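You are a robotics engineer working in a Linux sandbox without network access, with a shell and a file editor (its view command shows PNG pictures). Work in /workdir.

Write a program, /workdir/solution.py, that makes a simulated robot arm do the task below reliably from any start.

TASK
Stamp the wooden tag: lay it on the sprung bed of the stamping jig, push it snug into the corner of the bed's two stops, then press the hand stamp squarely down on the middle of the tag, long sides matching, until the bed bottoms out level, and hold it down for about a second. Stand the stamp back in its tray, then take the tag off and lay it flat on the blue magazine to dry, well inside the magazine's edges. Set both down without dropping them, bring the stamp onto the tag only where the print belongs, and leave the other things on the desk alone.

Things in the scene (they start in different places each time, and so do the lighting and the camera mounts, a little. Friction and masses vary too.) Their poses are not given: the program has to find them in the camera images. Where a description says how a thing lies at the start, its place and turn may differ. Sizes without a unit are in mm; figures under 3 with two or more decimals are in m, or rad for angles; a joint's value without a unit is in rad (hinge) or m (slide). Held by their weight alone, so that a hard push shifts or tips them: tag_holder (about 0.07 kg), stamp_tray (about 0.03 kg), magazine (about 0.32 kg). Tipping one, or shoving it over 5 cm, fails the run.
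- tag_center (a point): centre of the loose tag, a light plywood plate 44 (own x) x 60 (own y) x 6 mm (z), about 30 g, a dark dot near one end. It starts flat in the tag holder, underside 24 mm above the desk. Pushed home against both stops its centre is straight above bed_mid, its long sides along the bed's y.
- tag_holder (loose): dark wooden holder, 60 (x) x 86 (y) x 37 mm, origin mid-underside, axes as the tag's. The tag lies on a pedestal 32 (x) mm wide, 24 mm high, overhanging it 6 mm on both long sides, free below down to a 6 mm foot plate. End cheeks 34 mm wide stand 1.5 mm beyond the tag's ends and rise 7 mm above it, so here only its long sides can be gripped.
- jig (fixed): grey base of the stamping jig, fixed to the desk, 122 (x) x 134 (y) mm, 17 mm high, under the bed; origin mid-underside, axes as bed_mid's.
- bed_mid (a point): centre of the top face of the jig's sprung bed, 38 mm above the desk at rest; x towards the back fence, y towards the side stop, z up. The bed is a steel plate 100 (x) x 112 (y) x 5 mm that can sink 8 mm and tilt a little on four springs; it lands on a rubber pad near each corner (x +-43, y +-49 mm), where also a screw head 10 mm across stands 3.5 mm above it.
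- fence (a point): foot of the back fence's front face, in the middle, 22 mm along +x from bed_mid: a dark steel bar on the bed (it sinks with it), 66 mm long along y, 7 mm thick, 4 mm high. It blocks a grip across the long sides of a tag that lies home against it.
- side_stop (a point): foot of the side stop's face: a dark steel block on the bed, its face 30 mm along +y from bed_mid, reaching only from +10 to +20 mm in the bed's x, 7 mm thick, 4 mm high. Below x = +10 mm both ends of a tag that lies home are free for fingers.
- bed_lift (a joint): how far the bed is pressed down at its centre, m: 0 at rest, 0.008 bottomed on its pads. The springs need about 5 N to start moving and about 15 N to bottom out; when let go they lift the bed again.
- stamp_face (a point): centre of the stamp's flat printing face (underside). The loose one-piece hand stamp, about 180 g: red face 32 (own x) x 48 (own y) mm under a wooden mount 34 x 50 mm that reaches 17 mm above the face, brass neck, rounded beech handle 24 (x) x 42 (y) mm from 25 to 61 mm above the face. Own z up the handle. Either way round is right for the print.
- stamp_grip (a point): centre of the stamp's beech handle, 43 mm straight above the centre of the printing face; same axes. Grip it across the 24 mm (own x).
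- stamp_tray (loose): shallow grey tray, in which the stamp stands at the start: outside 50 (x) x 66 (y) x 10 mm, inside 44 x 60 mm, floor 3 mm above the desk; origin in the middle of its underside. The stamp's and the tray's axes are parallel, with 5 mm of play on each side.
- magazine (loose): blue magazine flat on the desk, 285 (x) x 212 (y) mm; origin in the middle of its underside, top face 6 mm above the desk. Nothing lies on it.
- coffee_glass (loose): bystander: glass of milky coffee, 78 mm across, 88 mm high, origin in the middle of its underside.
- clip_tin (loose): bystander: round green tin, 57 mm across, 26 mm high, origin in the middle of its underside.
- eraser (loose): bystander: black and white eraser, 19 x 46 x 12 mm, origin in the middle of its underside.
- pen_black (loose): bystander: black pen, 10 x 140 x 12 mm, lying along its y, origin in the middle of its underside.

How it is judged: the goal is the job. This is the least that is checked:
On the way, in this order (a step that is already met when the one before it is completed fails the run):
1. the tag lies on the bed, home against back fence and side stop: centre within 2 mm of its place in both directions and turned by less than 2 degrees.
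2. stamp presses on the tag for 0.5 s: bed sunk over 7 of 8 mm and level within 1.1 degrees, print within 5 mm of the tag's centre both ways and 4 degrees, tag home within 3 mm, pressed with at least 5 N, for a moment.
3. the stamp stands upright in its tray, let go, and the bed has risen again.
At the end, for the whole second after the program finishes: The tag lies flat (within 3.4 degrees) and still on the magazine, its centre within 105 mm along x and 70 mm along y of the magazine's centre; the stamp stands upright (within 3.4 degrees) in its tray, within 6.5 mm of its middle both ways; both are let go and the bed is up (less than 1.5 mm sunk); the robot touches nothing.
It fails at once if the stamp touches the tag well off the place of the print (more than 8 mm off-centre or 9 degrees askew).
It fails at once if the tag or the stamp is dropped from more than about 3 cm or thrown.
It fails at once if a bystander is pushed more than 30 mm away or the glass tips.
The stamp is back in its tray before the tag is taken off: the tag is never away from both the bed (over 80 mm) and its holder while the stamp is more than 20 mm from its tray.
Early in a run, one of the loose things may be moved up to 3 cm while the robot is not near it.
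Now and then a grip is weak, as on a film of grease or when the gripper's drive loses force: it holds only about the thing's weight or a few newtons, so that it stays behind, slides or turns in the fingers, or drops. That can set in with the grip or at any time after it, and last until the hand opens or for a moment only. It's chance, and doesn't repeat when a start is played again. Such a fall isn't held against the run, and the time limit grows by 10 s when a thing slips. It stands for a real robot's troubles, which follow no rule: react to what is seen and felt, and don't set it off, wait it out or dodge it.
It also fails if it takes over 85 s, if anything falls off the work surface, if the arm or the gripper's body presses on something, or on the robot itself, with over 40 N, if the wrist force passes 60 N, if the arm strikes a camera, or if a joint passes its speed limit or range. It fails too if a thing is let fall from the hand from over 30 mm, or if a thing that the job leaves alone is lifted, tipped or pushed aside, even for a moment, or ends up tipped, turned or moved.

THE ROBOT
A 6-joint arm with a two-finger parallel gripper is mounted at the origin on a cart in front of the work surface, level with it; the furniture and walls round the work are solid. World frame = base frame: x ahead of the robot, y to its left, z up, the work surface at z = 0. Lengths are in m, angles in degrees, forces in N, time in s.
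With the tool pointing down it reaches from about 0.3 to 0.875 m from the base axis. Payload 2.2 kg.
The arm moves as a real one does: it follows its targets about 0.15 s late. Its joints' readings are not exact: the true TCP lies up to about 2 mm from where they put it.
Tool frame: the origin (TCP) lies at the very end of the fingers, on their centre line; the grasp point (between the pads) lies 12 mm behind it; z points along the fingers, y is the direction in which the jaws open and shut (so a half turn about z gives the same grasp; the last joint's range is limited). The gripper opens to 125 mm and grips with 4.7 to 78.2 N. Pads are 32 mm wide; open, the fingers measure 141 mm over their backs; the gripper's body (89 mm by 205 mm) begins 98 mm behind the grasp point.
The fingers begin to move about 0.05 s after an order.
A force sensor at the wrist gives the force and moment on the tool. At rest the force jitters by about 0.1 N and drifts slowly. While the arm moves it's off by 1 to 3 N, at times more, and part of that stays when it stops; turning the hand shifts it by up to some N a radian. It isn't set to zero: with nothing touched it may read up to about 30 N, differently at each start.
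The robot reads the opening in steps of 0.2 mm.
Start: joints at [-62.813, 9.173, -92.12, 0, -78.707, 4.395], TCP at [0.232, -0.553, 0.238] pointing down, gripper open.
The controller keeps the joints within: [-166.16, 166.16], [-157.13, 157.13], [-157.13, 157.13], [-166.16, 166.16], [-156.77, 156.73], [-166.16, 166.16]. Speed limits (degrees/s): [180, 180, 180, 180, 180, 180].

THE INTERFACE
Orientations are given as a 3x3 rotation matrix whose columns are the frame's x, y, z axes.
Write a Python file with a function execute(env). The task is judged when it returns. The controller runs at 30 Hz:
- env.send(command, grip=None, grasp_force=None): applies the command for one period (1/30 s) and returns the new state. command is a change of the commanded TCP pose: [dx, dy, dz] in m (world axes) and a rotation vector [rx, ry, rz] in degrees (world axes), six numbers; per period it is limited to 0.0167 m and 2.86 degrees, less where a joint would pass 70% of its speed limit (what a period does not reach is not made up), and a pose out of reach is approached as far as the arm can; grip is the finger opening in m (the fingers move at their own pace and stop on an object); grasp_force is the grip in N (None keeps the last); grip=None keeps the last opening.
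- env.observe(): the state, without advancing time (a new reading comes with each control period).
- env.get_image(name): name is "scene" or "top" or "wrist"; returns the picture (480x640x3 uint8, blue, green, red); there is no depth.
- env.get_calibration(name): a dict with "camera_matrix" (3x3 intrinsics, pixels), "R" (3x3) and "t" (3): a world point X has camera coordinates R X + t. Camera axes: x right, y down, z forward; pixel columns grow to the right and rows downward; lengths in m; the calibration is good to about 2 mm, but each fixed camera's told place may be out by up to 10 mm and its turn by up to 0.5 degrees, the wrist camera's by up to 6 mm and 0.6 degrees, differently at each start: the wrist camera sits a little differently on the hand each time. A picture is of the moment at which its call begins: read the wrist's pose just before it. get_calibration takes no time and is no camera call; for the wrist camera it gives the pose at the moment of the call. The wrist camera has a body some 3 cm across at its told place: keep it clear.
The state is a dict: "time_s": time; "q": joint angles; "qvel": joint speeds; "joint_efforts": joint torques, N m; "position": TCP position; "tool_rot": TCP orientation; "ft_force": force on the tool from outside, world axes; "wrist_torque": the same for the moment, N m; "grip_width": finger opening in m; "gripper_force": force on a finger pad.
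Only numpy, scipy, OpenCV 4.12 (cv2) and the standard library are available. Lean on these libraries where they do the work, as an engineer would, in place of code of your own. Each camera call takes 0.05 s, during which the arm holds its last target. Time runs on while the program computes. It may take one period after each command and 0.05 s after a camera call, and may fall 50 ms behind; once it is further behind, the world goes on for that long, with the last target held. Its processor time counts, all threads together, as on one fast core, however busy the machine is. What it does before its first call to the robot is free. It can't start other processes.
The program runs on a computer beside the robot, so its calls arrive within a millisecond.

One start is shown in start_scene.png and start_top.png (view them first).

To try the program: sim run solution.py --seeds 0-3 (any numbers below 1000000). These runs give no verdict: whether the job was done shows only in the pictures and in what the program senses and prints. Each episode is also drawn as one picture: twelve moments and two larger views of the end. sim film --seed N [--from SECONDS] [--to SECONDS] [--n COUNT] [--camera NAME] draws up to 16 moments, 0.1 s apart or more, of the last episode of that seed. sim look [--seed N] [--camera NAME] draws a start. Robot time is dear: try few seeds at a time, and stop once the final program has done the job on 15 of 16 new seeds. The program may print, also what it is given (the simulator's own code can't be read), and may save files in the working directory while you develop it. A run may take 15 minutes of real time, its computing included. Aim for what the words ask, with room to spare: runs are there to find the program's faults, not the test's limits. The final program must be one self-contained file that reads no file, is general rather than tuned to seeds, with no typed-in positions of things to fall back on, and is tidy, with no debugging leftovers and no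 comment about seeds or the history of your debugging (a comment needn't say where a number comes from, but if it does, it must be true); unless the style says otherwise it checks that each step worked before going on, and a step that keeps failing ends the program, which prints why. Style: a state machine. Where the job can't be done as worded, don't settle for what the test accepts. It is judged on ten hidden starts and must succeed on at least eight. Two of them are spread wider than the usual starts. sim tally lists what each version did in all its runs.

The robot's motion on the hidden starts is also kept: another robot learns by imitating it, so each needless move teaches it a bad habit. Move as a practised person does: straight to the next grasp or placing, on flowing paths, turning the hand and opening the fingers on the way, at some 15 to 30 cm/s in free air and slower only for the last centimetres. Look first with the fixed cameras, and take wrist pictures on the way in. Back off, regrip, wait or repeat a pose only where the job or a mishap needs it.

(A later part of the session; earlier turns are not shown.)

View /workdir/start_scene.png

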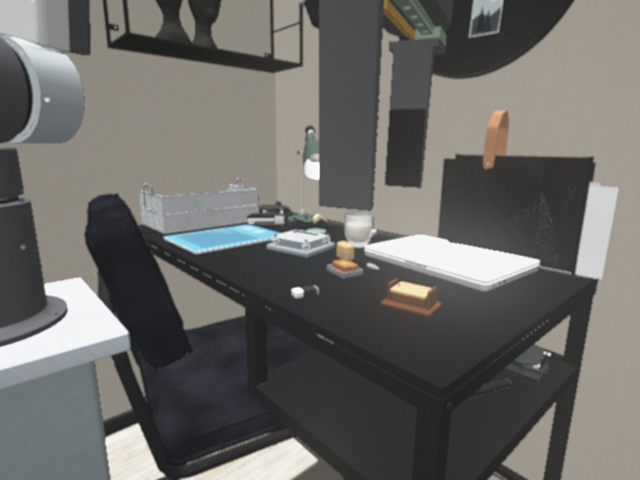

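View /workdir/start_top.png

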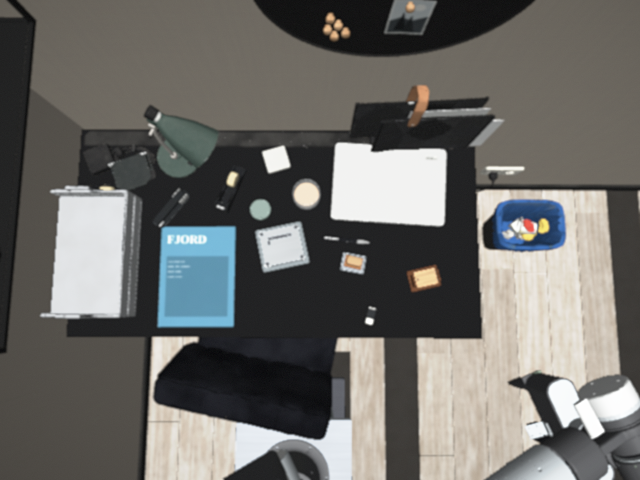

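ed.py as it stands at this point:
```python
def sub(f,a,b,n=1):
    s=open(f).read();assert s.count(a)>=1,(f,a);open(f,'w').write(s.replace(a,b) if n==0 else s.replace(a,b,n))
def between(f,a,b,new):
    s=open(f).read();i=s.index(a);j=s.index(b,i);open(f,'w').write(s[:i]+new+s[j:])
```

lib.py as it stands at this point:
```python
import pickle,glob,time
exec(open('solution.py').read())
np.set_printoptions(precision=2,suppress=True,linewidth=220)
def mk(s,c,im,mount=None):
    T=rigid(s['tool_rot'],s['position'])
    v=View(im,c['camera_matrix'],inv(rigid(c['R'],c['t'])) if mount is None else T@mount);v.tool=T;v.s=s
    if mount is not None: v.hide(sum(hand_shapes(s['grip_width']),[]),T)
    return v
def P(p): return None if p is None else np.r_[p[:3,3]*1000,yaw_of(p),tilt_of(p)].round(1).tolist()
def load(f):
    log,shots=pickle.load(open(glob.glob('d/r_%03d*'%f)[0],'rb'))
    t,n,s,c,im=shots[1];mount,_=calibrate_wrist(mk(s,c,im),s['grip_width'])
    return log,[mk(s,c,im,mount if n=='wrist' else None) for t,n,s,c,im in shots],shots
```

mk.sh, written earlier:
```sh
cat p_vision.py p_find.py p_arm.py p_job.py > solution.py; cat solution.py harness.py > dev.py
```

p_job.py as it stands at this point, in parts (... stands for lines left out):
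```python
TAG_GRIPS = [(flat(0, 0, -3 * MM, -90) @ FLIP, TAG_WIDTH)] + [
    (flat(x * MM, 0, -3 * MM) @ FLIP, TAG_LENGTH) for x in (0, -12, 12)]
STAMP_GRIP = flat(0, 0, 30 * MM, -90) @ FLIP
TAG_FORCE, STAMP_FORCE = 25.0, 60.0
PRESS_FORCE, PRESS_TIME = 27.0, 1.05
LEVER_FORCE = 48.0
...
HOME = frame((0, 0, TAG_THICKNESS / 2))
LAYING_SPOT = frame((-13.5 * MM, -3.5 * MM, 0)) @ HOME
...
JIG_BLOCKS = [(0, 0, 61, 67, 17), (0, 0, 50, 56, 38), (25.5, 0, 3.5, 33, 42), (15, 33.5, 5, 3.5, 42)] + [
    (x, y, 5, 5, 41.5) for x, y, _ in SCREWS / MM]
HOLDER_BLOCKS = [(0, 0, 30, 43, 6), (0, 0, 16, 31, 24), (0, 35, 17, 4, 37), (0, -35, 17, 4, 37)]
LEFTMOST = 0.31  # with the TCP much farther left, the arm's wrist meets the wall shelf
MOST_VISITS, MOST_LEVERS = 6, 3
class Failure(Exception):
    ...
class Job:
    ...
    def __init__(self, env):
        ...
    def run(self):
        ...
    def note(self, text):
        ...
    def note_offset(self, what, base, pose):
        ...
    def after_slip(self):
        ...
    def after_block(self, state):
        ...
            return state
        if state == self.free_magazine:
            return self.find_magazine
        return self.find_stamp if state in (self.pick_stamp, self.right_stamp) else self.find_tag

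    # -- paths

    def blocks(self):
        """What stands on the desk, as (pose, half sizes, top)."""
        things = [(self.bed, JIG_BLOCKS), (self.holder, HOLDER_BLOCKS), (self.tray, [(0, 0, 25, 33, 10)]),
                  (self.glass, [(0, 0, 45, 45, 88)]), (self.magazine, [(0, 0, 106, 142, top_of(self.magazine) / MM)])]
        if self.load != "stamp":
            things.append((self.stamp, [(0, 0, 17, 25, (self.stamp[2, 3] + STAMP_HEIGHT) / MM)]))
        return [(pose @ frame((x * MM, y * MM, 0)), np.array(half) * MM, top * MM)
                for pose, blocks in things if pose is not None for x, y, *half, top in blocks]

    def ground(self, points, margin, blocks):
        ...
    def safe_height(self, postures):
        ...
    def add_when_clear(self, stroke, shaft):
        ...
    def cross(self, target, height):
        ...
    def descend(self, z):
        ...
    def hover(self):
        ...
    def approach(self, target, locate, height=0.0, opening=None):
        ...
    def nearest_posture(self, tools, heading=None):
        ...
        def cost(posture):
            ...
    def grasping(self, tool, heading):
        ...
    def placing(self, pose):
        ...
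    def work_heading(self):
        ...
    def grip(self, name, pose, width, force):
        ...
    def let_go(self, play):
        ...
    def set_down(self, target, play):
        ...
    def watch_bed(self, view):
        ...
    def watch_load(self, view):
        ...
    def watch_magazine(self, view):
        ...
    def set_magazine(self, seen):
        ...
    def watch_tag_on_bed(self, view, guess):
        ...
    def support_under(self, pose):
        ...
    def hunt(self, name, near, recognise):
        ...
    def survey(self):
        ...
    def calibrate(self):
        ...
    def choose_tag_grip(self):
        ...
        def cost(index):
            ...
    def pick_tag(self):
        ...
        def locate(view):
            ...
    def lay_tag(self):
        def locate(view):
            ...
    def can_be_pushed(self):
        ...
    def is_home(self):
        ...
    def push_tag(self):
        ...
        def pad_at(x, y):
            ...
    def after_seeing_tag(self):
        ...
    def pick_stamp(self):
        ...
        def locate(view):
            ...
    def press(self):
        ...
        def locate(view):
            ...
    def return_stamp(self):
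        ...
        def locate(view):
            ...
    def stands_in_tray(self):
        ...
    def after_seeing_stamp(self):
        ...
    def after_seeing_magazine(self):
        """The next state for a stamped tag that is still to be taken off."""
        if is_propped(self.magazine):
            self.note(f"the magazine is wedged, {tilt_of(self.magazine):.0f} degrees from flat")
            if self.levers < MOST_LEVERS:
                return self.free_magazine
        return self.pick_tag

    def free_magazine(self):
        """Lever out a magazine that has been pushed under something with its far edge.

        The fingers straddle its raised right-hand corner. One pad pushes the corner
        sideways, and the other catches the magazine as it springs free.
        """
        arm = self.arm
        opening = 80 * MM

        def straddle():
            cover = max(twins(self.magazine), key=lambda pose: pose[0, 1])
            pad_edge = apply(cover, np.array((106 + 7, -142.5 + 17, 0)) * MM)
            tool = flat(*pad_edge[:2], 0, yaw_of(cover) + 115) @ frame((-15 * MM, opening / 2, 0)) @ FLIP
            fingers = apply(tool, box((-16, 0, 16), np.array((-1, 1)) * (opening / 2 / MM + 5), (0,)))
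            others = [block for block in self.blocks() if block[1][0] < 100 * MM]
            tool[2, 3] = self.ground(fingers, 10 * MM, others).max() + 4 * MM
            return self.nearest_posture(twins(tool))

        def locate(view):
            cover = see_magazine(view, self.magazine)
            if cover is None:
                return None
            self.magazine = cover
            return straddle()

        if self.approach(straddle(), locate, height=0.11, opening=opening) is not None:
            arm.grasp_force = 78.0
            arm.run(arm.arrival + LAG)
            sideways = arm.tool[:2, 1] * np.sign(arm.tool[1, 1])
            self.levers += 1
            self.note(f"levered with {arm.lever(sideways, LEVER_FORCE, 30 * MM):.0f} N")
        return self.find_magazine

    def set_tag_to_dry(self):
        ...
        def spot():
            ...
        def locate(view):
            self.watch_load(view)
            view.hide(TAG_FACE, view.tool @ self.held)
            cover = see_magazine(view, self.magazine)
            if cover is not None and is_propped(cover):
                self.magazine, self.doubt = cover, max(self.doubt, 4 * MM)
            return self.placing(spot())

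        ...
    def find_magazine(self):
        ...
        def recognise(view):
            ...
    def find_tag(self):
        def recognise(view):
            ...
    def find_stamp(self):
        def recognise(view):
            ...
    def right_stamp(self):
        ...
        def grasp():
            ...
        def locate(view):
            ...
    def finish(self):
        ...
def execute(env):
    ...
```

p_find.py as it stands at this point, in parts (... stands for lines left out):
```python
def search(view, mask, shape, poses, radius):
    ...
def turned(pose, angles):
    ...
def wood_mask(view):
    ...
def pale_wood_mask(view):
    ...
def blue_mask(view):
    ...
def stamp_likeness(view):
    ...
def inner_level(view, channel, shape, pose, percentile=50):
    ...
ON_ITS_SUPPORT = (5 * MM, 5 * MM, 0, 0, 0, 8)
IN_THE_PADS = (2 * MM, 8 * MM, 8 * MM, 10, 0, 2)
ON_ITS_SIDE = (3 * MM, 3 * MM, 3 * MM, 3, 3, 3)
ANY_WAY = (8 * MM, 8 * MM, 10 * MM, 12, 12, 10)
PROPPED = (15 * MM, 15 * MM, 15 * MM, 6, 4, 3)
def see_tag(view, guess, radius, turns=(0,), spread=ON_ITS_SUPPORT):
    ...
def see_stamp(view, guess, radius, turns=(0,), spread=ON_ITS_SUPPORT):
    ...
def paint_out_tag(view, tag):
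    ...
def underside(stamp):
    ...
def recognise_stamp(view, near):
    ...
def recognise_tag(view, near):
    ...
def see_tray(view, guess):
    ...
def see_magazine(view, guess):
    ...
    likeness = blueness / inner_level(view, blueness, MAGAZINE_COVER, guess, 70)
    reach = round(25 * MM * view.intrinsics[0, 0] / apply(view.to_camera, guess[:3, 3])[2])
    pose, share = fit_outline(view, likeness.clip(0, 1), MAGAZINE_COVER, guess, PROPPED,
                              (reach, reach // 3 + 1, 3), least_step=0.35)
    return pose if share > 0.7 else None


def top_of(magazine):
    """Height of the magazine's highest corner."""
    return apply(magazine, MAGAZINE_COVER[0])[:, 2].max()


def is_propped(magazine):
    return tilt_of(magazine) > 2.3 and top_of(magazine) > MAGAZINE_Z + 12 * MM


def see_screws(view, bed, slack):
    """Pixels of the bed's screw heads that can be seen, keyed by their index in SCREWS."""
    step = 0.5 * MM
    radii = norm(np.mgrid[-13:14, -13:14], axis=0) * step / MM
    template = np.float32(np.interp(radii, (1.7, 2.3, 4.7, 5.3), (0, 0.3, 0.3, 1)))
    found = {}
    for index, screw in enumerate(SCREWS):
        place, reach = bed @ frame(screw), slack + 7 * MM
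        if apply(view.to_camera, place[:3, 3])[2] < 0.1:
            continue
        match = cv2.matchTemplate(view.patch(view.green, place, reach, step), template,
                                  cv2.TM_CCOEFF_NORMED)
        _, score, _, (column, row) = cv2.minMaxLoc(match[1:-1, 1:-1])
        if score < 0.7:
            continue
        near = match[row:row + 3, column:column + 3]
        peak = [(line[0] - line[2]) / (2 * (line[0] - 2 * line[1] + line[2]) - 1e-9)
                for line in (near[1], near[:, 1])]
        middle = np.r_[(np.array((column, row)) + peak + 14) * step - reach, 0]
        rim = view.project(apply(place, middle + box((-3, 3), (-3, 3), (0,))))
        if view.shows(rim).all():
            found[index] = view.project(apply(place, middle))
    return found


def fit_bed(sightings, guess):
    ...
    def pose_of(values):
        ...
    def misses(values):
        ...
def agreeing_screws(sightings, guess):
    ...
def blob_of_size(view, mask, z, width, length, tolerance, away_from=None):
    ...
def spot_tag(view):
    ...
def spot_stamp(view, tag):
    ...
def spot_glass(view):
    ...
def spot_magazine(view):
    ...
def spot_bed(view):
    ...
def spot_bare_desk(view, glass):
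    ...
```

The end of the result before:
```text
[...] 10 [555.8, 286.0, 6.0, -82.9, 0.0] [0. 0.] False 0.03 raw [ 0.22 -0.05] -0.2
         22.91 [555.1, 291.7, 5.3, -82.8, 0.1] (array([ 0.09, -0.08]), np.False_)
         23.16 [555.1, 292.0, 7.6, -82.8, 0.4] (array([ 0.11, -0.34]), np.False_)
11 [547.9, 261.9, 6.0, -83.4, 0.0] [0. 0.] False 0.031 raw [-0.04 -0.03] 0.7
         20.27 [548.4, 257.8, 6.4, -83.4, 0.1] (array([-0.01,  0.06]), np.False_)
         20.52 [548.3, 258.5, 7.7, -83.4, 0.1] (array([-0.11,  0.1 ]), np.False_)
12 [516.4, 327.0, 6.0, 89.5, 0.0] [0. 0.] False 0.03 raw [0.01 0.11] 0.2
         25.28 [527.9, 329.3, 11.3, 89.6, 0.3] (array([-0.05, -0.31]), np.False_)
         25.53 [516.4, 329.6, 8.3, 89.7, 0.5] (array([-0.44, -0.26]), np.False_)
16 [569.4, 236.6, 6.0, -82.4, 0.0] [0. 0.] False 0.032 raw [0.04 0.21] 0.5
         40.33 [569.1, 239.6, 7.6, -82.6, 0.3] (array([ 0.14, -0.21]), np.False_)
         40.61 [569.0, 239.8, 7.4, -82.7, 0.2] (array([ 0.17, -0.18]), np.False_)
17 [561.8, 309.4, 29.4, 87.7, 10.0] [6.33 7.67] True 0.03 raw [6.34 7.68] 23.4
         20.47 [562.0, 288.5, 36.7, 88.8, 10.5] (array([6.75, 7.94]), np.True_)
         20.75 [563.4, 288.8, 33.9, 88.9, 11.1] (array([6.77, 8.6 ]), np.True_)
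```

```bash
cd /workdir && python3 - <<'E'
from ed import *
J='p_job.py'
sub(J,'opening = 80 * MM\n\n        def straddle','opening = 100 * MM\n\n        def straddle')
sub(J,'yaw_of(cover) + 115','yaw_of(cover) + 110')
E
sh mk.sh; cat > quick.py <<'E'
def _pick(j):
    a=j.arm
    if j.printed:
        print('   END',P(j.magazine),'moved %.1f'%(1e3*norm((j.magazine-j.m0)[:2,3])));return None
    j.printed=True;a.glide([Z],.1);a.run(a.glide(ACROSS,[.5,-.2,0,0,-60],duration=2.8));j.watch_magazine(a.look('top'));j.m0=j.magazine;print('   top',P(j.magazine),j.magazine[:2,2]*57)
    return j.after_seeing_magazine()
_pick.__name__='pick_tag';Job.pick_tag=_pick
_lv=Arm.lever
def _lv2(a,*k):
    j=a.env.job;j.m0=j.magazine;print('   wrist',P(j.magazine),(j.magazine[:2,2]*57).round(1),'tool',P(a.tool@FLIP));n=len(a.env.log);f0=a.forces[-1];r=_lv(a,*k)
    for c,g,f,s in a.env.log[n::4]:print('      ',(s['position']*1e3).round(1),(s['ft_force']-f0).round(1),round(s['grip_width']*1e3,1))
    return r
Arm.lever=_lv2
E
cat dev.py quick.py > jam.py; sim run jam.py --seeds 3,304
```

```text
seed 3: ran (10.17 s, 0.11 s of it while the program computed)
  peaks (forces smoothed over 0.04 s; joint_speed as a share of its limit): {'wrist_N': 30.69, 'joint_speed': 0.32}
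  printed:
      0.0 s  survey
          magazine [548.2, 285.2, 6.0, -85.5, 0.0]
      0.1 s  calibrate
      0.1 s  pick_tag
          magazine [571.6, 283.2, 6.0, -86.9, 0.0]
          magazine [548.2, 285.2, 6.0, -85.5, 0.0]
       top [571.6, 283.2, 20.6, -86.8, 7.2] [5.95994664 4.00543912]
      3.0 s  the magazine is wedged, 7 degrees from flat
      3.0 s  free_magazine
       wrist [571.8, 285.9, 28.3, -85.4, 8.9] [7.2 5. ] tool [422.3, 203.5, 6.0, 24.7, 0.1]
           [422.9 203.9   5.8] [0.1 0.3 0.5] 100.1
           [423.9 204.5   5.7] [ 0.5 -0.2  0.4] 100.1
           [423.2 206.3   5.5] [0.5 0.  0.6] 100.1
           [421.4 208.5   4.9] [ 0.2 -0.   0.4] 100.1
           [420.  211.    4.7] [-0.1  0.1  0.3] 100.1
           [419.4 212.    4.5] [ 4.8 -6.6  0. ] 100.1
           [418.9 212.7   4.5] [  6.9 -11.4  -0. ] 100.1
           [418.4 213.4   4.4] [  9.  -15.4  -0.2] 100.3
           [417.8 214.1   4.3] [ 11.3 -19.6  -0.3] 100.3
           [417.2 214.8   4.1] [ 13.3 -24.5  -0.8] 100.3
           [415.1 215.4   4. ] [ 12.5 -26.5   5.1] 100.3
           [410.9 226.9   3.7] [ 0.1 -1.5  1.6] 100.1
           [411.7 225.2   4.1] [0.6 1.1 0.3] 100.1
           [412.1 218.6   4.5] [ 0.2 -0.1  0.2] 100.1
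      7.5 s  levered with 32 N
      7.5 s  find_magazine
          hunt [544.0, 306.5, 8.2, -86.8, 0.2]
      8.9 s  pick_tag
       END [544.0, 306.5, 6.0, -86.8, 0.0] moved 34.6
    d/r_019_4230.pkl
seed 304: ran (10.44 s, 0.11 s of it while the program computed)
  peaks (forces smoothed over 0.04 s; joint_speed as a share of its limit): {'wrist_N': 30.21, 'joint_speed': 0.4}
  printed:
      0.0 s  survey
          magazine [537.0, 309.3, 6.0, 88.6, 0.0]
      0.1 s  calibrate
      0.1 s  pick_tag
          magazine [565.7, 304.8, 6.0, 87.3, 0.0]
          magazine [537.0, 309.3, 6.0, 88.6, 0.0]
       top [565.7, 304.8, 19.6, 87.4, 6.4] [4.26460042 4.72971303]
      3.0 s  the magazine is wedged, 6 degrees from flat
      3.0 s  free_magazine
       wrist [569.9, 290.1, 26.8, 88.2, 7.6] [5.1 5.6] tool [411.6, 224.6, 5.8, 18.3, 0.2]
           [412.3 225.    5.7] [0.7 0.1 0.2] 100.1
           [413.1 225.5   5.5] [ 0.4 -0.9  0.5] 100.1
           [412.  227.1   4.9] [ 0.8 -0.6  0.4] 100.1
           [410.1 229.3   4.1] [ 0.2 -0.6  0.9] 100.1
           [409.5 232.3   4.2] [-0.  -0.   0.6] 100.1
           [409.1 234.    4.3] [ 3.  -6.1  0.7] 100.1
           [408.7 234.7   4.1] [  4.4 -10.9   0.7] 100.1
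           [408.2 235.5   3.9] [  5.9 -15.7   1.4] 100.1
           [407.6 236.2   3.8] [  7.9 -19.6   1.1] 100.3
           [407.1 236.9   3.8] [  9.8 -24.4   0.9] 100.3
           [406.5 237.6   3.7] [ 11.9 -28.1   1.1] 100.3
           [400.4 249.4   2.5] [-7.6  3.6  0.6] 100.1
           [403.1 251.4   4.2] [-1.7 -0.6  1.3] 100.1
           [403.3 246.1   5.1] [-0.3 -0.9  1.3] 100.1
      7.7 s  levered with 32 N
      7.7 s  find_magazine
          hunt [548.8, 291.1, 7.6, 73.0, 0.4]
      9.1 s  pick_tag
       END [548.8, 291.1, 6.0, 73.0, 0.0] moved 21.1
    d/r_018_4232.pkl
seed 3 drawn, picture: /workdir/pics/film_40_3.png
seed 304 drawn, picture: /workdir/pics/film_40_304.png
2 run
```

```bash
cd /workdir && sim film --seed 304 --from 6.3 --to 7.8 --n 12 --camera wrist; sim tally | tail -1
```

View /workdir/pics/film_40_304.png

```text
picture: /workdir/pics/part_10_304.png
The program as it stands hasn't run.
```

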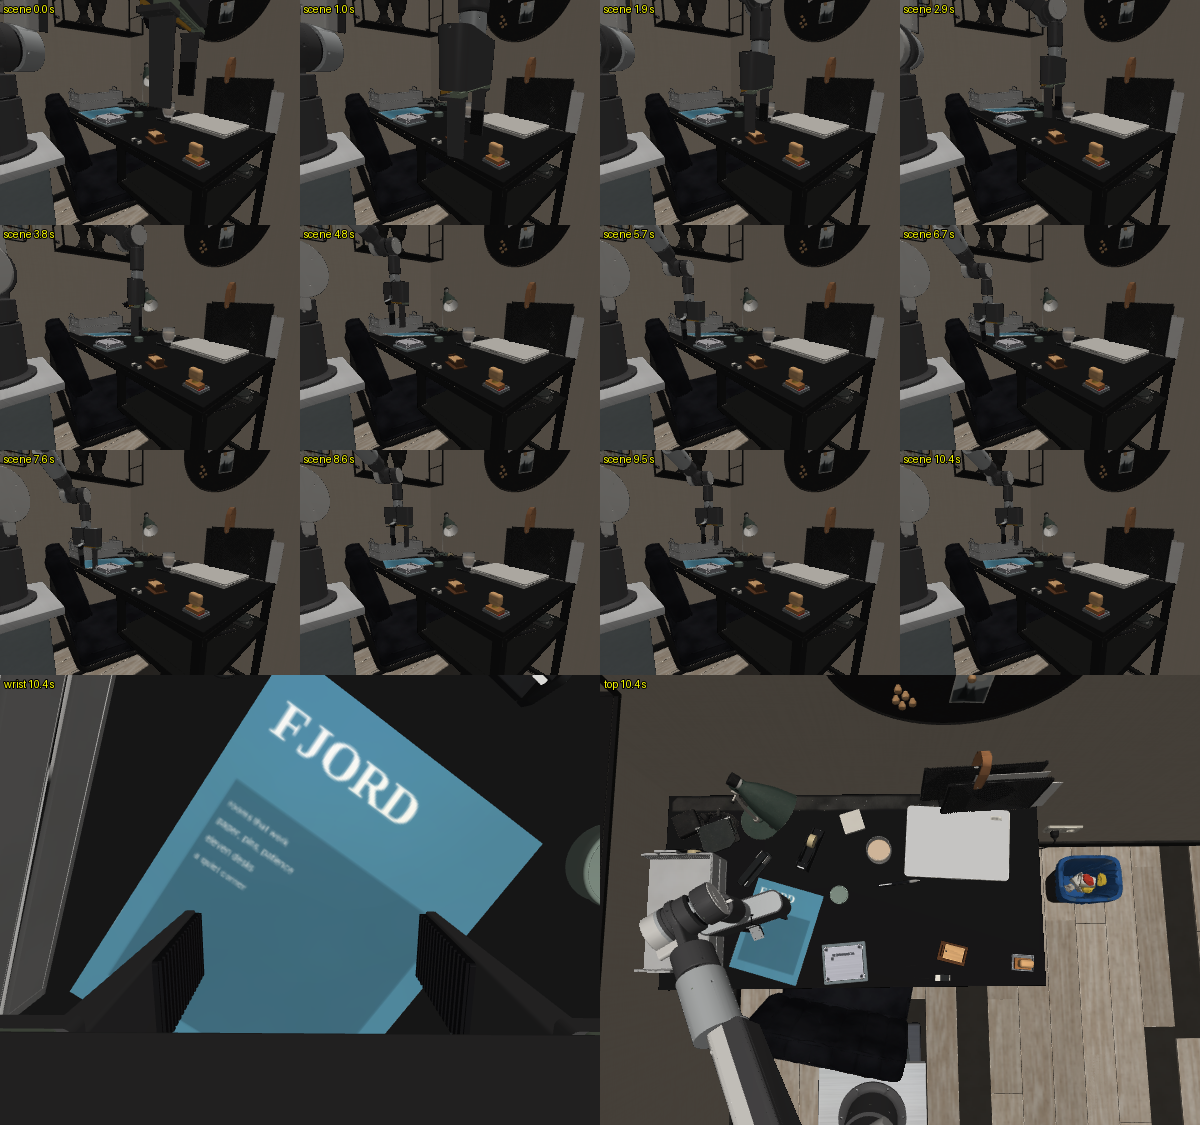

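View /workdir/pics/part_10_304.png

```bash
cd /workdir && sim run jam.py --seeds 203,305,306 | grep -vE "s  (survey|calibrate)$|magazine \["; sim tally | tail -3
```

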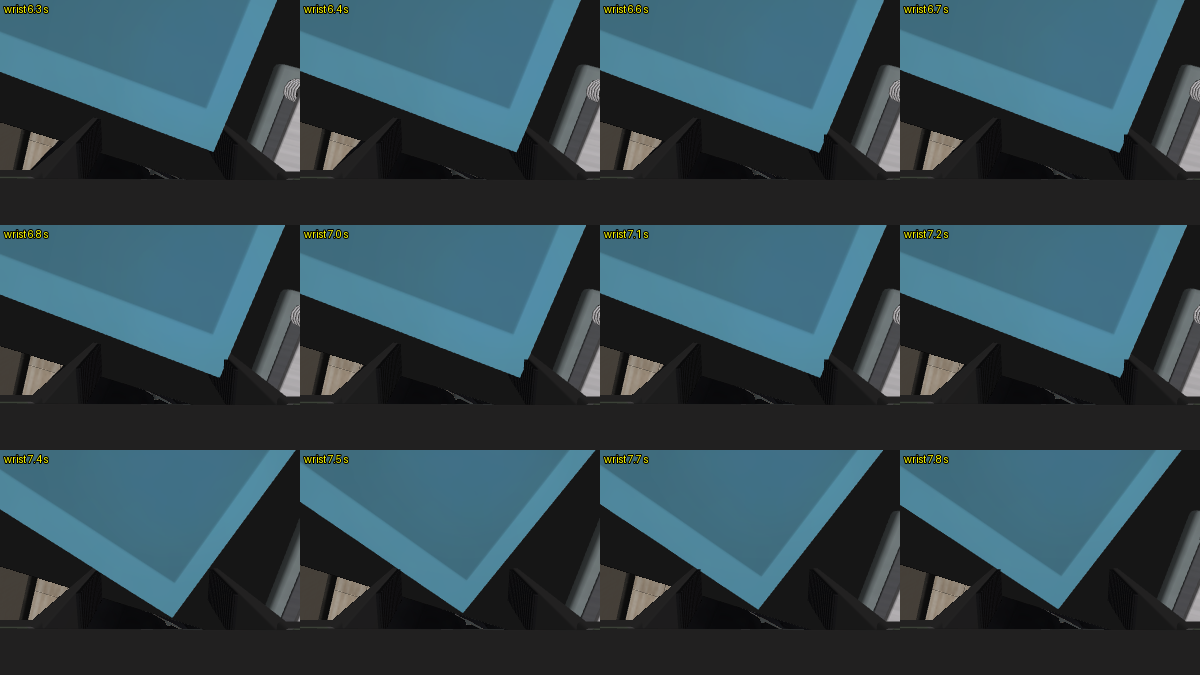

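```text
seed 203: ran (10.07 s, 0.1 s of it while the program computed)
  peaks (forces smoothed over 0.04 s; joint_speed as a share of its limit): {'wrist_N': 11.76, 'joint_speed': 0.23}
  printed:
      0.1 s  pick_tag
       top [562.0, 309.4, 28.8, 87.7, 10.0] [6.24505494 7.67543007]
      3.0 s  the magazine is wedged, 10 degrees from flat
      3.0 s  free_magazine
       wrist [564.8, 286.6, 33.4, 88.8, 10.0] [6.9 7.2] tool [408.0, 220.5, 6.1, 18.9, 0.1]
           [408.6 220.8   5.9] [0.3 0.3 0.9] 100.1
           [409.4 221.3   5.7] [-0.2  0.1  1.1] 100.1
           [408.4 222.8   5. ] [0.2 0.3 1.6] 100.1
           [406.6 225.    4.2] [-0.1  0.6  1.3] 100.1
           [405.5 227.8   4.1] [ 0.1 -0.1  1.1] 100.1
           [405.  229.7   4.2] [ 1.7 -4.3  1.4] 100.1
           [404.  231.3   4. ] [ 1.8 -8.2  2. ] 100.1
           [402.9 232.8   3.8] [  2.1 -10.6   2.3] 100.1
           [400.  237.4   3. ] [-4.7  2.  -0.4] 100.1
           [402.2 242.    4.8] [-0.2  1.3  1.2] 100.1
           [403.  240.2   4.9] [0.2 0.2 1.3] 100.1
      7.3 s  levered with 12 N
      7.3 s  find_magazine
          hunt [549.5, 285.7, 7.5, 78.3, 0.1]
      8.8 s  pick_tag
       END [549.5, 285.7, 6.0, 78.3, 0.0] moved 15.3
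    d/r_021_4319.pkl
seed 305: ran (10.01 s, 0.11 s of it while the program computed)
  peaks (forces smoothed over 0.04 s; joint_speed as a share of its limit): {'wrist_N': 10.54, 'joint_speed': 0.22}
  printed:
      0.1 s  pick_tag
       top [579.8, 296.6, 28.7, -88.2, 9.8] [5.93160511 7.68009564]
      3.0 s  the magazine is wedged, 10 degrees from flat
      3.0 s  free_magazine
       wrist [572.9, 275.1, 36.9, -86.0, 11.2] [7.1 8.5] tool [423.1, 196.4, 6.7, 24.1, 0.1]
           [423.7 196.5   6.4] [0.5 0.3 0.3] 100.1
           [424.5 196.9   6. ] [-0.1  0.3  0.1] 100.1
           [423.7 198.3   5.5] [-0.3  0.2  0.3] 100.1
           [422.1 200.6   5. ] [0.3 0.3 0.2] 100.1
           [420.7 203.2   4.7] [-0.1  0.7  0.5] 100.1
           [419.8 204.9   4.6] [ 2.3 -3.9  0.3] 100.1
           [418.4 206.6   4.3] [ 3.2 -7.2  1.6] 100.1
           [417.1 208.1   4.1] [ 2.9 -9.2  1.4] 100.1
           [414.7 213.1   3.7] [-1.5  1.9  0.4] 100.1
           [413.3 215.    3.4] [-1.1  0.4 -0.9] 100.1
           [415.3 213.8   4.1] [0.1 0.8 0.6] 100.1
      7.2 s  levered with 11 N
      7.2 s  find_magazine
          hunt [553.1, 271.7, 7.6, -95.7, 0.3]
      8.7 s  pick_tag
       END [553.1, 271.7, 6.0, -95.7, 0.0] moved 20.1
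    d/r_020_4316.pkl
seed 306: ran (15.0 s, 0.05 s of it while the program computed)
  peaks (forces smoothed over 0.04 s; joint_speed as a share of its limit): {'wrist_N': 32.18, 'joint_speed': 0.25}
  printed:
      0.1 s  pick_tag
       top [571.4, 305.9, 19.8, -84.2, 5.8] [5.46055406 1.73156391]
      3.0 s  the magazine is wedged, 6 degrees from flat
      3.0 s  free_magazine
       wrist [568.0, 300.2, 21.0, -83.6, 5.8] [5.4 2. ] tool [420.8, 211.4, 5.9, 26.4, 0.1]
           [421.4 211.8   5.8] [-0.3  0.7  0.7] 100.1
           [421.8 213.2   5.7] [-0.2  0.2  1.2] 100.1
           [420.8 215.4   5.4] [0.2 0.6 0.9] 100.1
           [419.  217.5   4.9] [-0.4  0.7  1.1] 100.1
           [417.7 219.8   4.7] [0.1 1.  1.4] 100.1
           [417.2 220.9   4.6] [ 4.4 -5.8  0.7] 100.1
           [416.9 221.2   4.5] [  7.3 -11.1  -0.3] 100.1
           [416.8 221.5   4.5] [ 10.8 -16.6  -0.6] 100.3
           [416.6 221.8   4.5] [ 14.1 -21.9  -1.3] 100.3
           [416.4 222.    4.5] [ 17.  -26.9  -1.7] 100.3
           [409.5 233.8   3.8] [1.2 0.6 1.7] 100.1
           [409.1 232.4   3.2] [-1.4 -0.3  0.3] 100.1
           [411.8 226.7   4.5] [0.8 0.5 1. ] 100.1
      7.4 s  levered with 32 N
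      7.4 s  find_magazine
          hunt [537.6, 344.2, 6.0, -80.3, 4.4]
      8.8 s  the magazine is wedged, 4 degrees from flat
      8.8 s  free_magazine
       wrist [536.0, 343.1, 7.2, -79.6, 0.2] [0.  0.2] tool [395.5, 244.2, 7.0, 30.3, 0.0]
           [395.9 244.5   6.6] [0.3 0.4 0.3] 100.1
           [395.9 246.1   6.1] [ 0.4 -0.2  0.9] 100.1
           [394.2 248.    5.5] [ 0.3 -0.6  1.2] 100.1
           [392.5 250.1   5. ] [0.4 0.4 0.8] 100.1
           [390.9 252.2   4.6] [0.3 0.  0.9] 100.1
           [389.4 254.2   4.4] [ 0.2 -0.3  0.9] 100.1
           [387.8 256.3   4.3] [ 0.4 -0.4  0.7] 100.1
           [386.2 258.5   4.1] [ 0.5 -0.1  0.8] 100.1
           [384.6 260.6   3.9] [ 0.8 -0.3  1.8] 100.1
           [383.3 263.1   4. ] [-0.4 -0.5  1.1] 100.1
           [382.3 265.7   4.2] [ 0.5 -0.6  0.8] 100.1
           [381.2 268.2   4.3] [ 0.1 -0.3  0.2] 100.1
           [379.9 270.6   4.4] [-0.  -0.3  0.5] 100.1
           [379.2 272.1   4.5] [0.  0.2 0.4] 100.1
           [381.1 269.6   4.5] [ 1.  -0.1  0.8] 100.1
     12.4 s  levered with 2 N
     12.4 s  find_magazine
          hunt [537.4, 351.0, 6.5, -85.4, 1.1]
     13.7 s  pick_tag
       END [537.4, 351.0, 6.0, -85.4, 0.0] moved 8.0
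    d/r_022_4318.pkl
seed 203 drawn, picture: /workdir/pics/film_43_203.png
seed 305 drawn, picture: /workdir/pics/film_43_305.png
seed 306 drawn, picture: /workdir/pics/film_43_306.png
3 run
version 16, jam.py: 1 runs, on seeds 3; peak wrist force 39 N, highest fall 9 mm, largest shift of a thing to be left alone 0 mm
version 17, jam.py: 5 runs, on seeds 3,203,304-306; peak wrist force 32 N, highest fall 10 mm, largest shift of a thing to be left alone 0 mm
The program as it stands hasn't run.
```

```bash
cd /workdir && sim film --seed 306 --from 6.8 --to 7.3 --n 6 --camera top;sim film --seed 306 --from 6.8 --to 7.3 --n 6 --camera wrist; cat > t22.py <<'E'
from lib import *
for f in (22,19,18,21):
    log,V,shots=load(f);print(f,[(s[0],s[1]) for s in shots])
    k=max(range(150,230),key=lambda i:norm(log[i][3]['ft_force']-log[165][3]['ft_force']))
    for c,g,ff,s in log[k-2:k+9]:print('  %.2f'%s['time_s'],s['position']*1e3,s['ft_force']-log[165][3]['ft_force'])
log,V,shots=load(22);cv2.imwrite('m.png',np.hstack([s[4] for s in shots if s[1]=='wrist'][3:5]))
E
python3 t22.py
```

```bash
cd /workdir && python3 - <<'E'
import cv2,numpy as np,glob
a,b=[cv2.imread(f) for f in sorted(glob.glob('pics/part_1[12]_306.png'))];m=cv2.imread('m.png');m=cv2.resize(m,(1200,450))
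cv2.imwrite('p.png',(255*(np.vstack([a,b,m])/255.)**.7).astype(np.uint8))
E
```

View /workdir/p.png

```text
picture: /workdir/pics/part_11_306.png
picture: /workdir/pics/part_12_306.png
22 [('0.00', 'top'), ('0.10', 'wrist'), ('2.95', 'top'), ('4.77', 'wrist'), ('5.15', 'wrist'), ('8.73', 'wrist'), ('9.52', 'wrist'), ('9.90', 'wrist'), ('13.65', 'wrist')]
  6.90 [416.45 221.99   4.51] [ 16.5  -25.91  -2.54]
  6.93 [416.39 222.05   4.5 ] [ 17.19 -27.04  -2.52]
  6.97 [414.83 221.59   4.5 ] [ 14.15 -28.64   5.2 ]
  7.00 [410.13 226.84   3.07] [-0.38 -2.08 -1.97]
  7.03 [407.85 232.52   2.74] [-7.07  7.25 -2.22]
  7.07 [409.5  233.76   3.76] [1.35 0.48 0.84]
  7.10 [410.   233.8    4.24] [ 0.44 -2.43  2.69]
  7.13 [409.66 234.27   3.59] [ 0.9   3.05 -0.23]
  7.17 [408.57 233.3    3.14] [-2.38 -0.06 -0.64]
  7.20 [409.06 232.44   3.22] [-1.21 -0.4  -0.53]
  7.23 [410.14 231.56   3.78] [0.54 0.71 0.25]
19 [('0.00', 'top'), ('0.10', 'wrist'), ('2.98', 'top'), ('4.72', 'wrist'), ('5.11', 'wrist'), ('8.82', 'wrist')]
  6.92 [417.   214.97   4.12] [ 13.68 -25.83  -1.08]
  6.96 [416.88 215.16   4.09] [ 14.1  -26.63  -0.91]
  6.99 [416.71 215.31   4.06] [ 14.99 -28.09  -1.32]
  7.03 [415.06 215.37   4.03] [ 12.42 -26.97   4.61]
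  7.06 [410.48 220.03   2.53] [-0.01 -2.   -2.78]
  7.09 [408.65 225.35   2.34] [-7.48  6.35 -1.7 ]
  7.12 [410.93 226.81   3.47] [ 8.17  2.88 -8.44]
  7.16 [410.94 226.86   3.73] [-0.01 -1.95  1.07]
  7.19 [410.68 227.36   3.24] [-0.32  1.56 -0.87]
  7.22 [410.25 226.68   3.1 ] [-0.28  0.09 -1.11]
  7.26 [410.75 226.04   3.5 ] [-0.42 -0.25 -0.58]
18 [('0.00', 'top'), ('0.10', 'wrist'), ('2.98', 'top'), ('4.92', 'wrist'), ('5.31', 'wrist'), ('9.09', 'wrist')]
  7.19 [406.68 237.44   3.71] [ 10.61 -27.26   1.17]
  7.22 [406.53 237.59   3.67] [ 11.22 -28.24   0.87]
  7.26 [406.39 237.77   3.65] [ 11.79 -29.15   0.97]
  7.29 [403.39 238.32   3.51] [ -0.09 -22.4    6.75]
  7.33 [401.08 244.23   1.97] [ 4.47 -2.07 -4.45]
  7.36 [400.44 249.41   2.53] [-8.29  3.46  0.38]
  7.39 [403.68 251.03   4.06] [ 2.91 -0.59  1.56]
  7.42 [404.73 252.     4.9 ] [ 2.11 -0.37  1.64]
  7.46 [404.09 252.65   4.55] [-0.14  2.25  0.35]
  7.49 [403.09 251.45   4.24] [-2.42 -0.73  1.05]
  7.53 [403.41 250.45   4.29] [ 0.22 -0.6   1.09]
21 [('0.00', 'top'), ('0.10', 'wrist'), ('2.97', 'top'), ('4.92', 'wrist'), ('5.30', 'wrist'), ('8.72', 'wrist')]
  6.82 [402.92 232.79   3.78] [  1.81 -10.8    1.38]
  6.85 [402.63 233.15   3.72] [  1.7  -11.48   1.61]
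  6.88 [402.25 233.45   3.7 ] [  2.06 -10.87   4.07]
  6.92 [400.   234.81   3.23] [-8.2  -3.4  -0.18]
  6.95 [400.01 237.38   3.  ] [-5.    1.7  -1.35]
  6.98 [401.41 238.95   3.74] [-0.19  1.19 -0.46]
  7.02 [402.43 240.21   4.56] [-0.39 -0.48  1.2 ]
  7.05 [402.62 241.57   4.82] [ 0.32  1.27 -0.03]
  7.08 [402.24 241.98   4.84] [-0.51  1.01  0.25]
  7.12 [402.14 241.69   4.75] [-0.24  0.1   0.05]
  7.15 [402.23 241.34   4.64] [-0.27 -0.12 -0.28]
```

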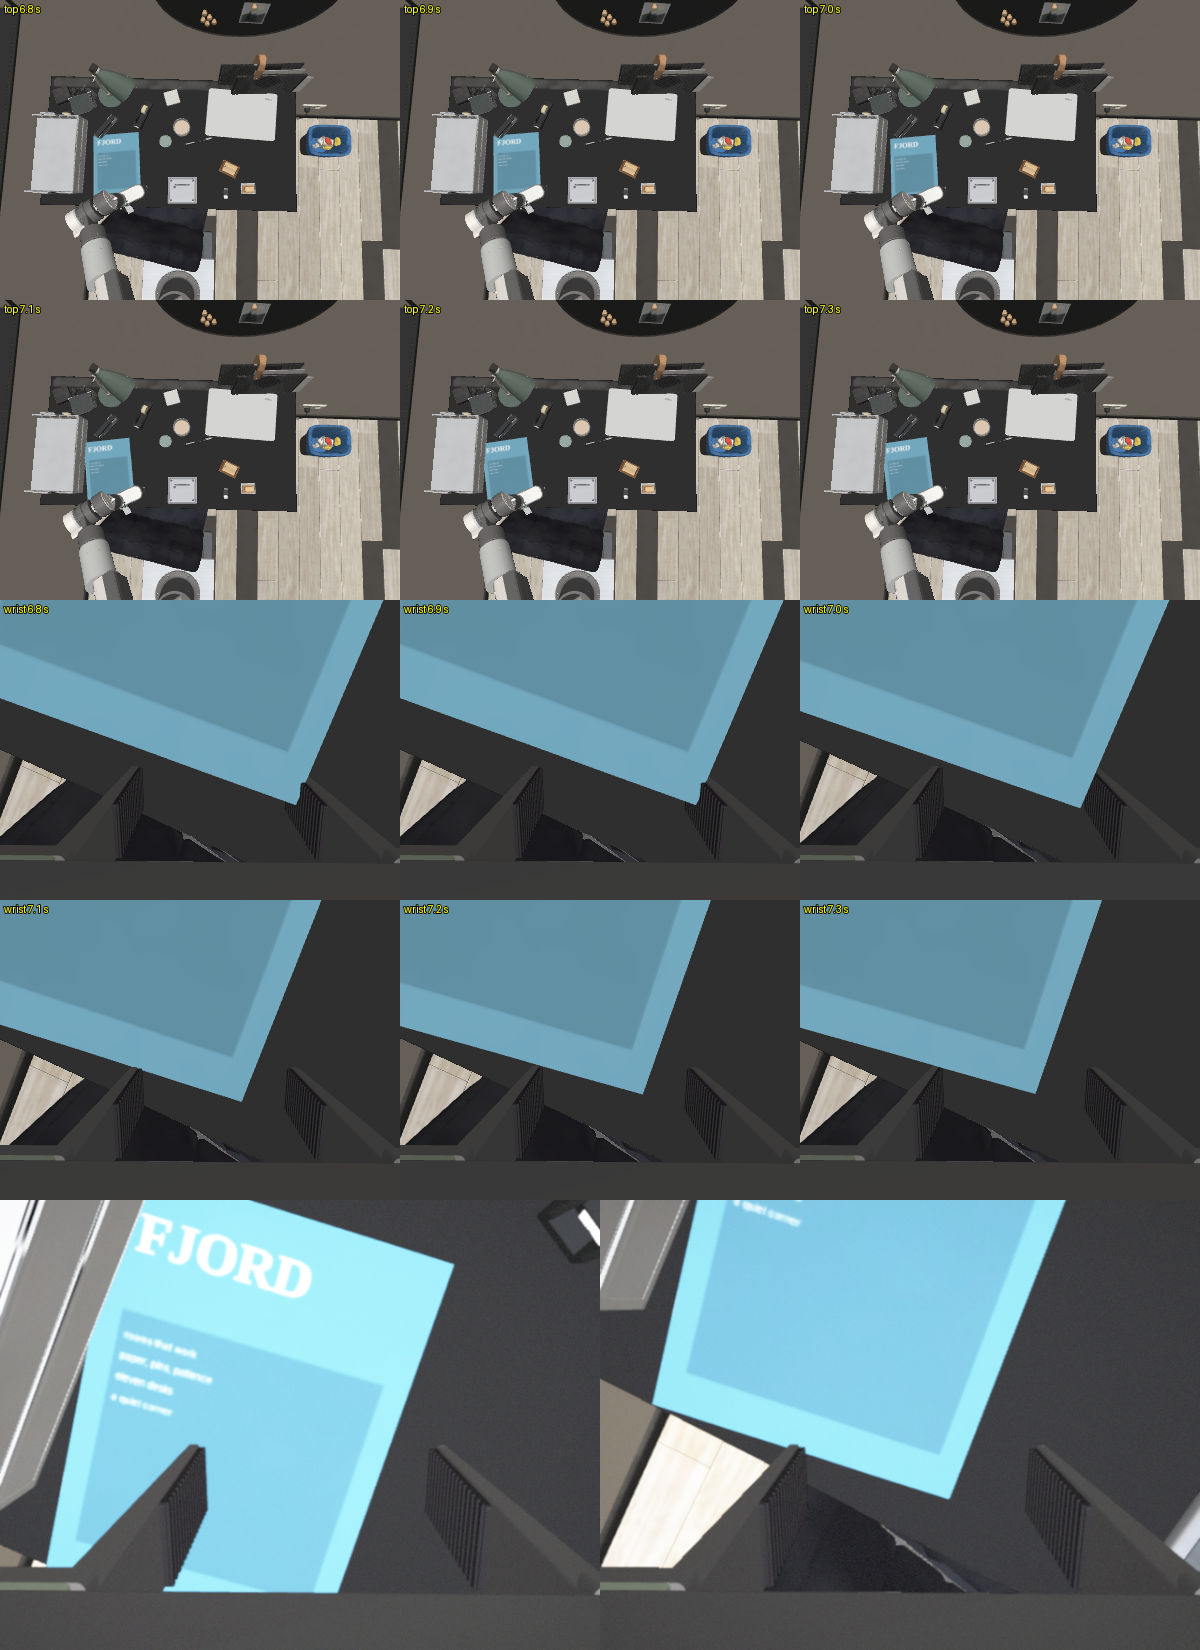

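```bash
cd /workdir && python3 - <<'E'
from ed import *
J='p_job.py'
sub(J,'opening = 100 * MM\n\n        def straddle','opening = 120 * MM\n\n        def straddle')
sub(J,'yaw_of(cover) + 110','yaw_of(cover) + 102')
sub(J,'-142.5 + 17','-142.5 + 15')
sub(J,'''            if cover is None:
                return None
            self.magazine = cover
            return straddle()

        if self''','''            if cover is None or not is_propped(cover):
                return None
            self.magazine = cover
            return straddle()

        self.levers += 1
        if self''')
sub(J,'            self.levers += 1\n            self.note','            self.note')
sub(J,'''            if cover is not None and is_propped(cover):
                self.magazine, self.doubt = cover, max(self.doubt, 4 * MM)
''','''            if cover is not None and (is_propped(cover) or is_propped(self.magazine)):
                self.set_magazine(cover)
                self.doubt = max(self.doubt, 4 * MM)
''')
between('p_find.py','def top_of','def see_screws','''def is_propped(magazine):
    return tilt_of(magazine) > 2.3 and magazine[2, 3] > MAGAZINE_Z + 4.5 * MM


''')
sub(J,''', (self.magazine, [(0, 0, 106, 142, top_of(self.magazine) / MM)])]''',']')
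sub(J,'''        return [(pose @ frame((x * MM''','''        if is_propped(self.magazine):
            things.append((self.magazine, [(0, 0, 106, 142, 2 * self.magazine[2, 3] / MM)]))
        return [(pose @ frame((x * MM''')
sub(J,'''            others = [block for block in self.blocks() if block[1][0] < 100 * MM]
            tool[2, 3] = self.ground(fingers, 10 * MM, others).max() + 4 * MM
''','''            tool[2, 3] = self.ground(fingers, 8 * MM, self.blocks(with_magazine=False)).max() + 4 * MM
''')
sub(J,'def blocks(self):','def blocks(self, with_magazine=True):')
sub(J,'        if is_propped(self.magazine):\n            things','        if with_magazine and is_propped(self.magazine):\n            things')
E
sh mk.sh; cat dev.py quick.py > jam.py; sim run jam.py --seeds 3,304,306 | grep -vE "s  (survey|calibrate)$|magazine \["; sim tally | tail -2
```

```text
seed 3: ran (10.3 s, 0.1 s of it while the program computed)
  peaks (forces smoothed over 0.04 s; joint_speed as a share of its limit): {'wrist_N': 31.7, 'joint_speed': 0.47}
  printed:
      0.1 s  pick_tag
       top [571.5, 283.1, 20.8, -86.9, 7.3] [5.96866594 4.02609748]
      3.0 s  the magazine is wedged, 7 degrees from flat
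      3.0 s  free_magazine
       wrist [571.8, 286.1, 28.7, -85.4, 8.7] [7.  4.9] tool [423.5, 217.2, 5.9, 16.7, 0.1]
           [424.  217.6   5.8] [ 0.7 -0.1  0. ] 120.0
           [424.8 218.3   5.6] [ 0.3 -0.3 -0.1] 120.0
           [423.7 220.    5. ] [ 0.5 -0.5 -0.3] 120.0
           [421.9 222.1   4.1] [ 0.1 -0.7 -0.5] 120.0
           [421.4 225.    4.2] [ 0.5 -0.1 -0.1] 120.0
           [421.  225.9   4.1] [ 3.4 -8.4 -0.5] 120.2
           [420.5 226.5   3.8] [  4.4 -13.4  -0.1] 120.2
           [419.9 227.1   3.7] [  6.1 -17.4  -0.1] 120.2
           [419.3 227.7   3.5] [  8.  -22.2  -0.2] 120.2
           [418.7 228.3   3.3] [  9.6 -26.2  -0.7] 120.4
           [418.1 229.    3.2] [ 11.6 -30.7  -0.5] 120.4
           [413.3 241.3   2.5] [ 1.8  3.2 -4.2] 120.2
           [414.1 241.8   3.5] [-2.3 -0.1 -1.9] 120.0
           [415.4 235.    5. ] [ 0.2 -1.  -0.7] 120.0
      7.6 s  levered with 33 N
      7.6 s  find_magazine
          hunt [554.2, 298.0, 8.3, -83.0, 0.4]
      9.0 s  pick_tag
       END [554.2, 298.0, 6.0, -83.0, 0.0] moved 21.3
    d/r_024_4461.pkl
seed 304: ran (10.54 s, 0.11 s of it while the program computed)
  peaks (forces smoothed over 0.04 s; joint_speed as a share of its limit): {'wrist_N': 31.14, 'joint_speed': 0.33}
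  printed:
      0.1 s  pick_tag
       top [565.7, 304.8, 19.6, 87.4, 6.4] [4.26460042 4.72971303]
      3.0 s  the magazine is wedged, 6 degrees from flat
      3.0 s  free_magazine
       wrist [569.8, 290.0, 26.5, 88.2, 7.6] [5.2 5.5] tool [414.0, 238.2, 5.8, 10.3, 0.2]
           [414.7 238.6   5.7] [-0.4  0.  -0.1] 120.0
           [415.4 239.1   5.4] [-0.1 -1.1  0.6] 120.0
           [414.1 240.3   4.4] [-0.1 -0.9  0.8] 120.0
           [413.7 243.3   4.3] [-0.3 -0.5  1.4] 120.0
           [413.5 246.5   4.4] [-0.5 -0.3  0.8] 120.0
           [413.1 247.6   4.2] [ 1.8 -7.6  1. ] 120.0
           [412.6 248.3   4. ] [  3.2 -11.8   1.7] 120.2
           [412.1 248.9   3.8] [  4.4 -16.3   2.1] 120.2
           [411.6 249.5   3.5] [  5.9 -20.4   2.4] 120.2
           [411.1 250.1   3.4] [  7.2 -24.8   2.5] 120.4
           [410.5 250.8   3.2] [  8.9 -28.6   2.5] 120.4
           [405.1 255.9   1.8] [-10.   -4.2   4.3] 120.2
           [410.4 267.8   4.8] [0.1 1.9 3.1] 120.0
           [408.1 262.4   4.8] [0.4 0.3 1.1] 120.0
           [405.9 254.2   4.6] [-0.9 -1.   0.4] 120.0
      7.8 s  levered with 32 N
      7.8 s  find_magazine
          hunt [552.3, 290.4, 8.0, 72.1, 0.4]
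      9.2 s  pick_tag
       END [552.3, 290.4, 6.0, 72.1, 0.0] moved 17.5
    d/r_023_4458.pkl
seed 306: ran (10.24 s, 0.11 s of it while the program computed)
  peaks (forces smoothed over 0.04 s; joint_speed as a share of its limit): {'wrist_N': 33.0, 'joint_speed': 0.38}
  printed:
      0.1 s  pick_tag
       top [571.4, 305.9, 19.7, -84.2, 5.8] [5.53120798 1.76286986]
      3.0 s  the magazine is wedged, 6 degrees from flat
      3.0 s  free_magazine
       wrist [568.1, 300.2, 20.9, -83.6, 5.8] [5.4 1.8] tool [421.5, 225.3, 5.9, 18.4, 0.1]
           [422.1 225.7   5.8] [ 0.3 -0.4  0.3] 120.0
           [422.4 227.1   5.6] [ 0.7 -0.3  0.1] 120.0
           [421.1 229.1   5. ] [ 1.1 -0.2  0.6] 120.0
           [419.4 231.1   4.2] [1.  0.2 0.4] 120.0
           [418.6 233.6   4. ] [ 1.1 -0.4  0.6] 120.0
           [418.4 234.8   4.1] [ 4.1 -7.3 -0.1] 120.0
           [418.2 235.1   3.9] [  6.4 -12.9  -0.1] 120.2
           [418.  235.3   3.7] [  8.8 -18.3  -1.1] 120.2
           [417.7 235.5   3.6] [ 11.7 -23.5  -1. ] 120.4
           [417.6 235.7   3.6] [ 14.7 -29.1  -1.6] 120.4
           [410.5 246.9   2. ] [-6.2  5.4 -2.8] 120.2
           [413.1 249.6   3.9] [-0.3  0.8 -0.6] 120.0
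           [414.2 243.7   5.2] [ 0.7 -0.   0.6] 120.0
           [413.5 237.8   4.8] [ 0.5 -0.5  0.2] 120.0
      7.6 s  levered with 35 N
      7.6 s  find_magazine
          hunt [550.4, 319.2, 8.0, -84.5, 0.1]
      8.9 s  pick_tag
       END [550.4, 319.2, 6.0, -84.5, 0.0] moved 25.9
    d/r_025_4460.pkl
seed 3 drawn, picture: /workdir/pics/film_46_3.png
seed 304 drawn, picture: /workdir/pics/film_46_304.png
seed 306 drawn, picture: /workdir/pics/film_46_306.png
3 run
version 18, jam.py: 3 runs, on seeds 3,304,306; peak wrist force 33 N, highest fall 3 mm, largest shift of a thing to be left alone 0 mm
The program as it stands hasn't run.
```

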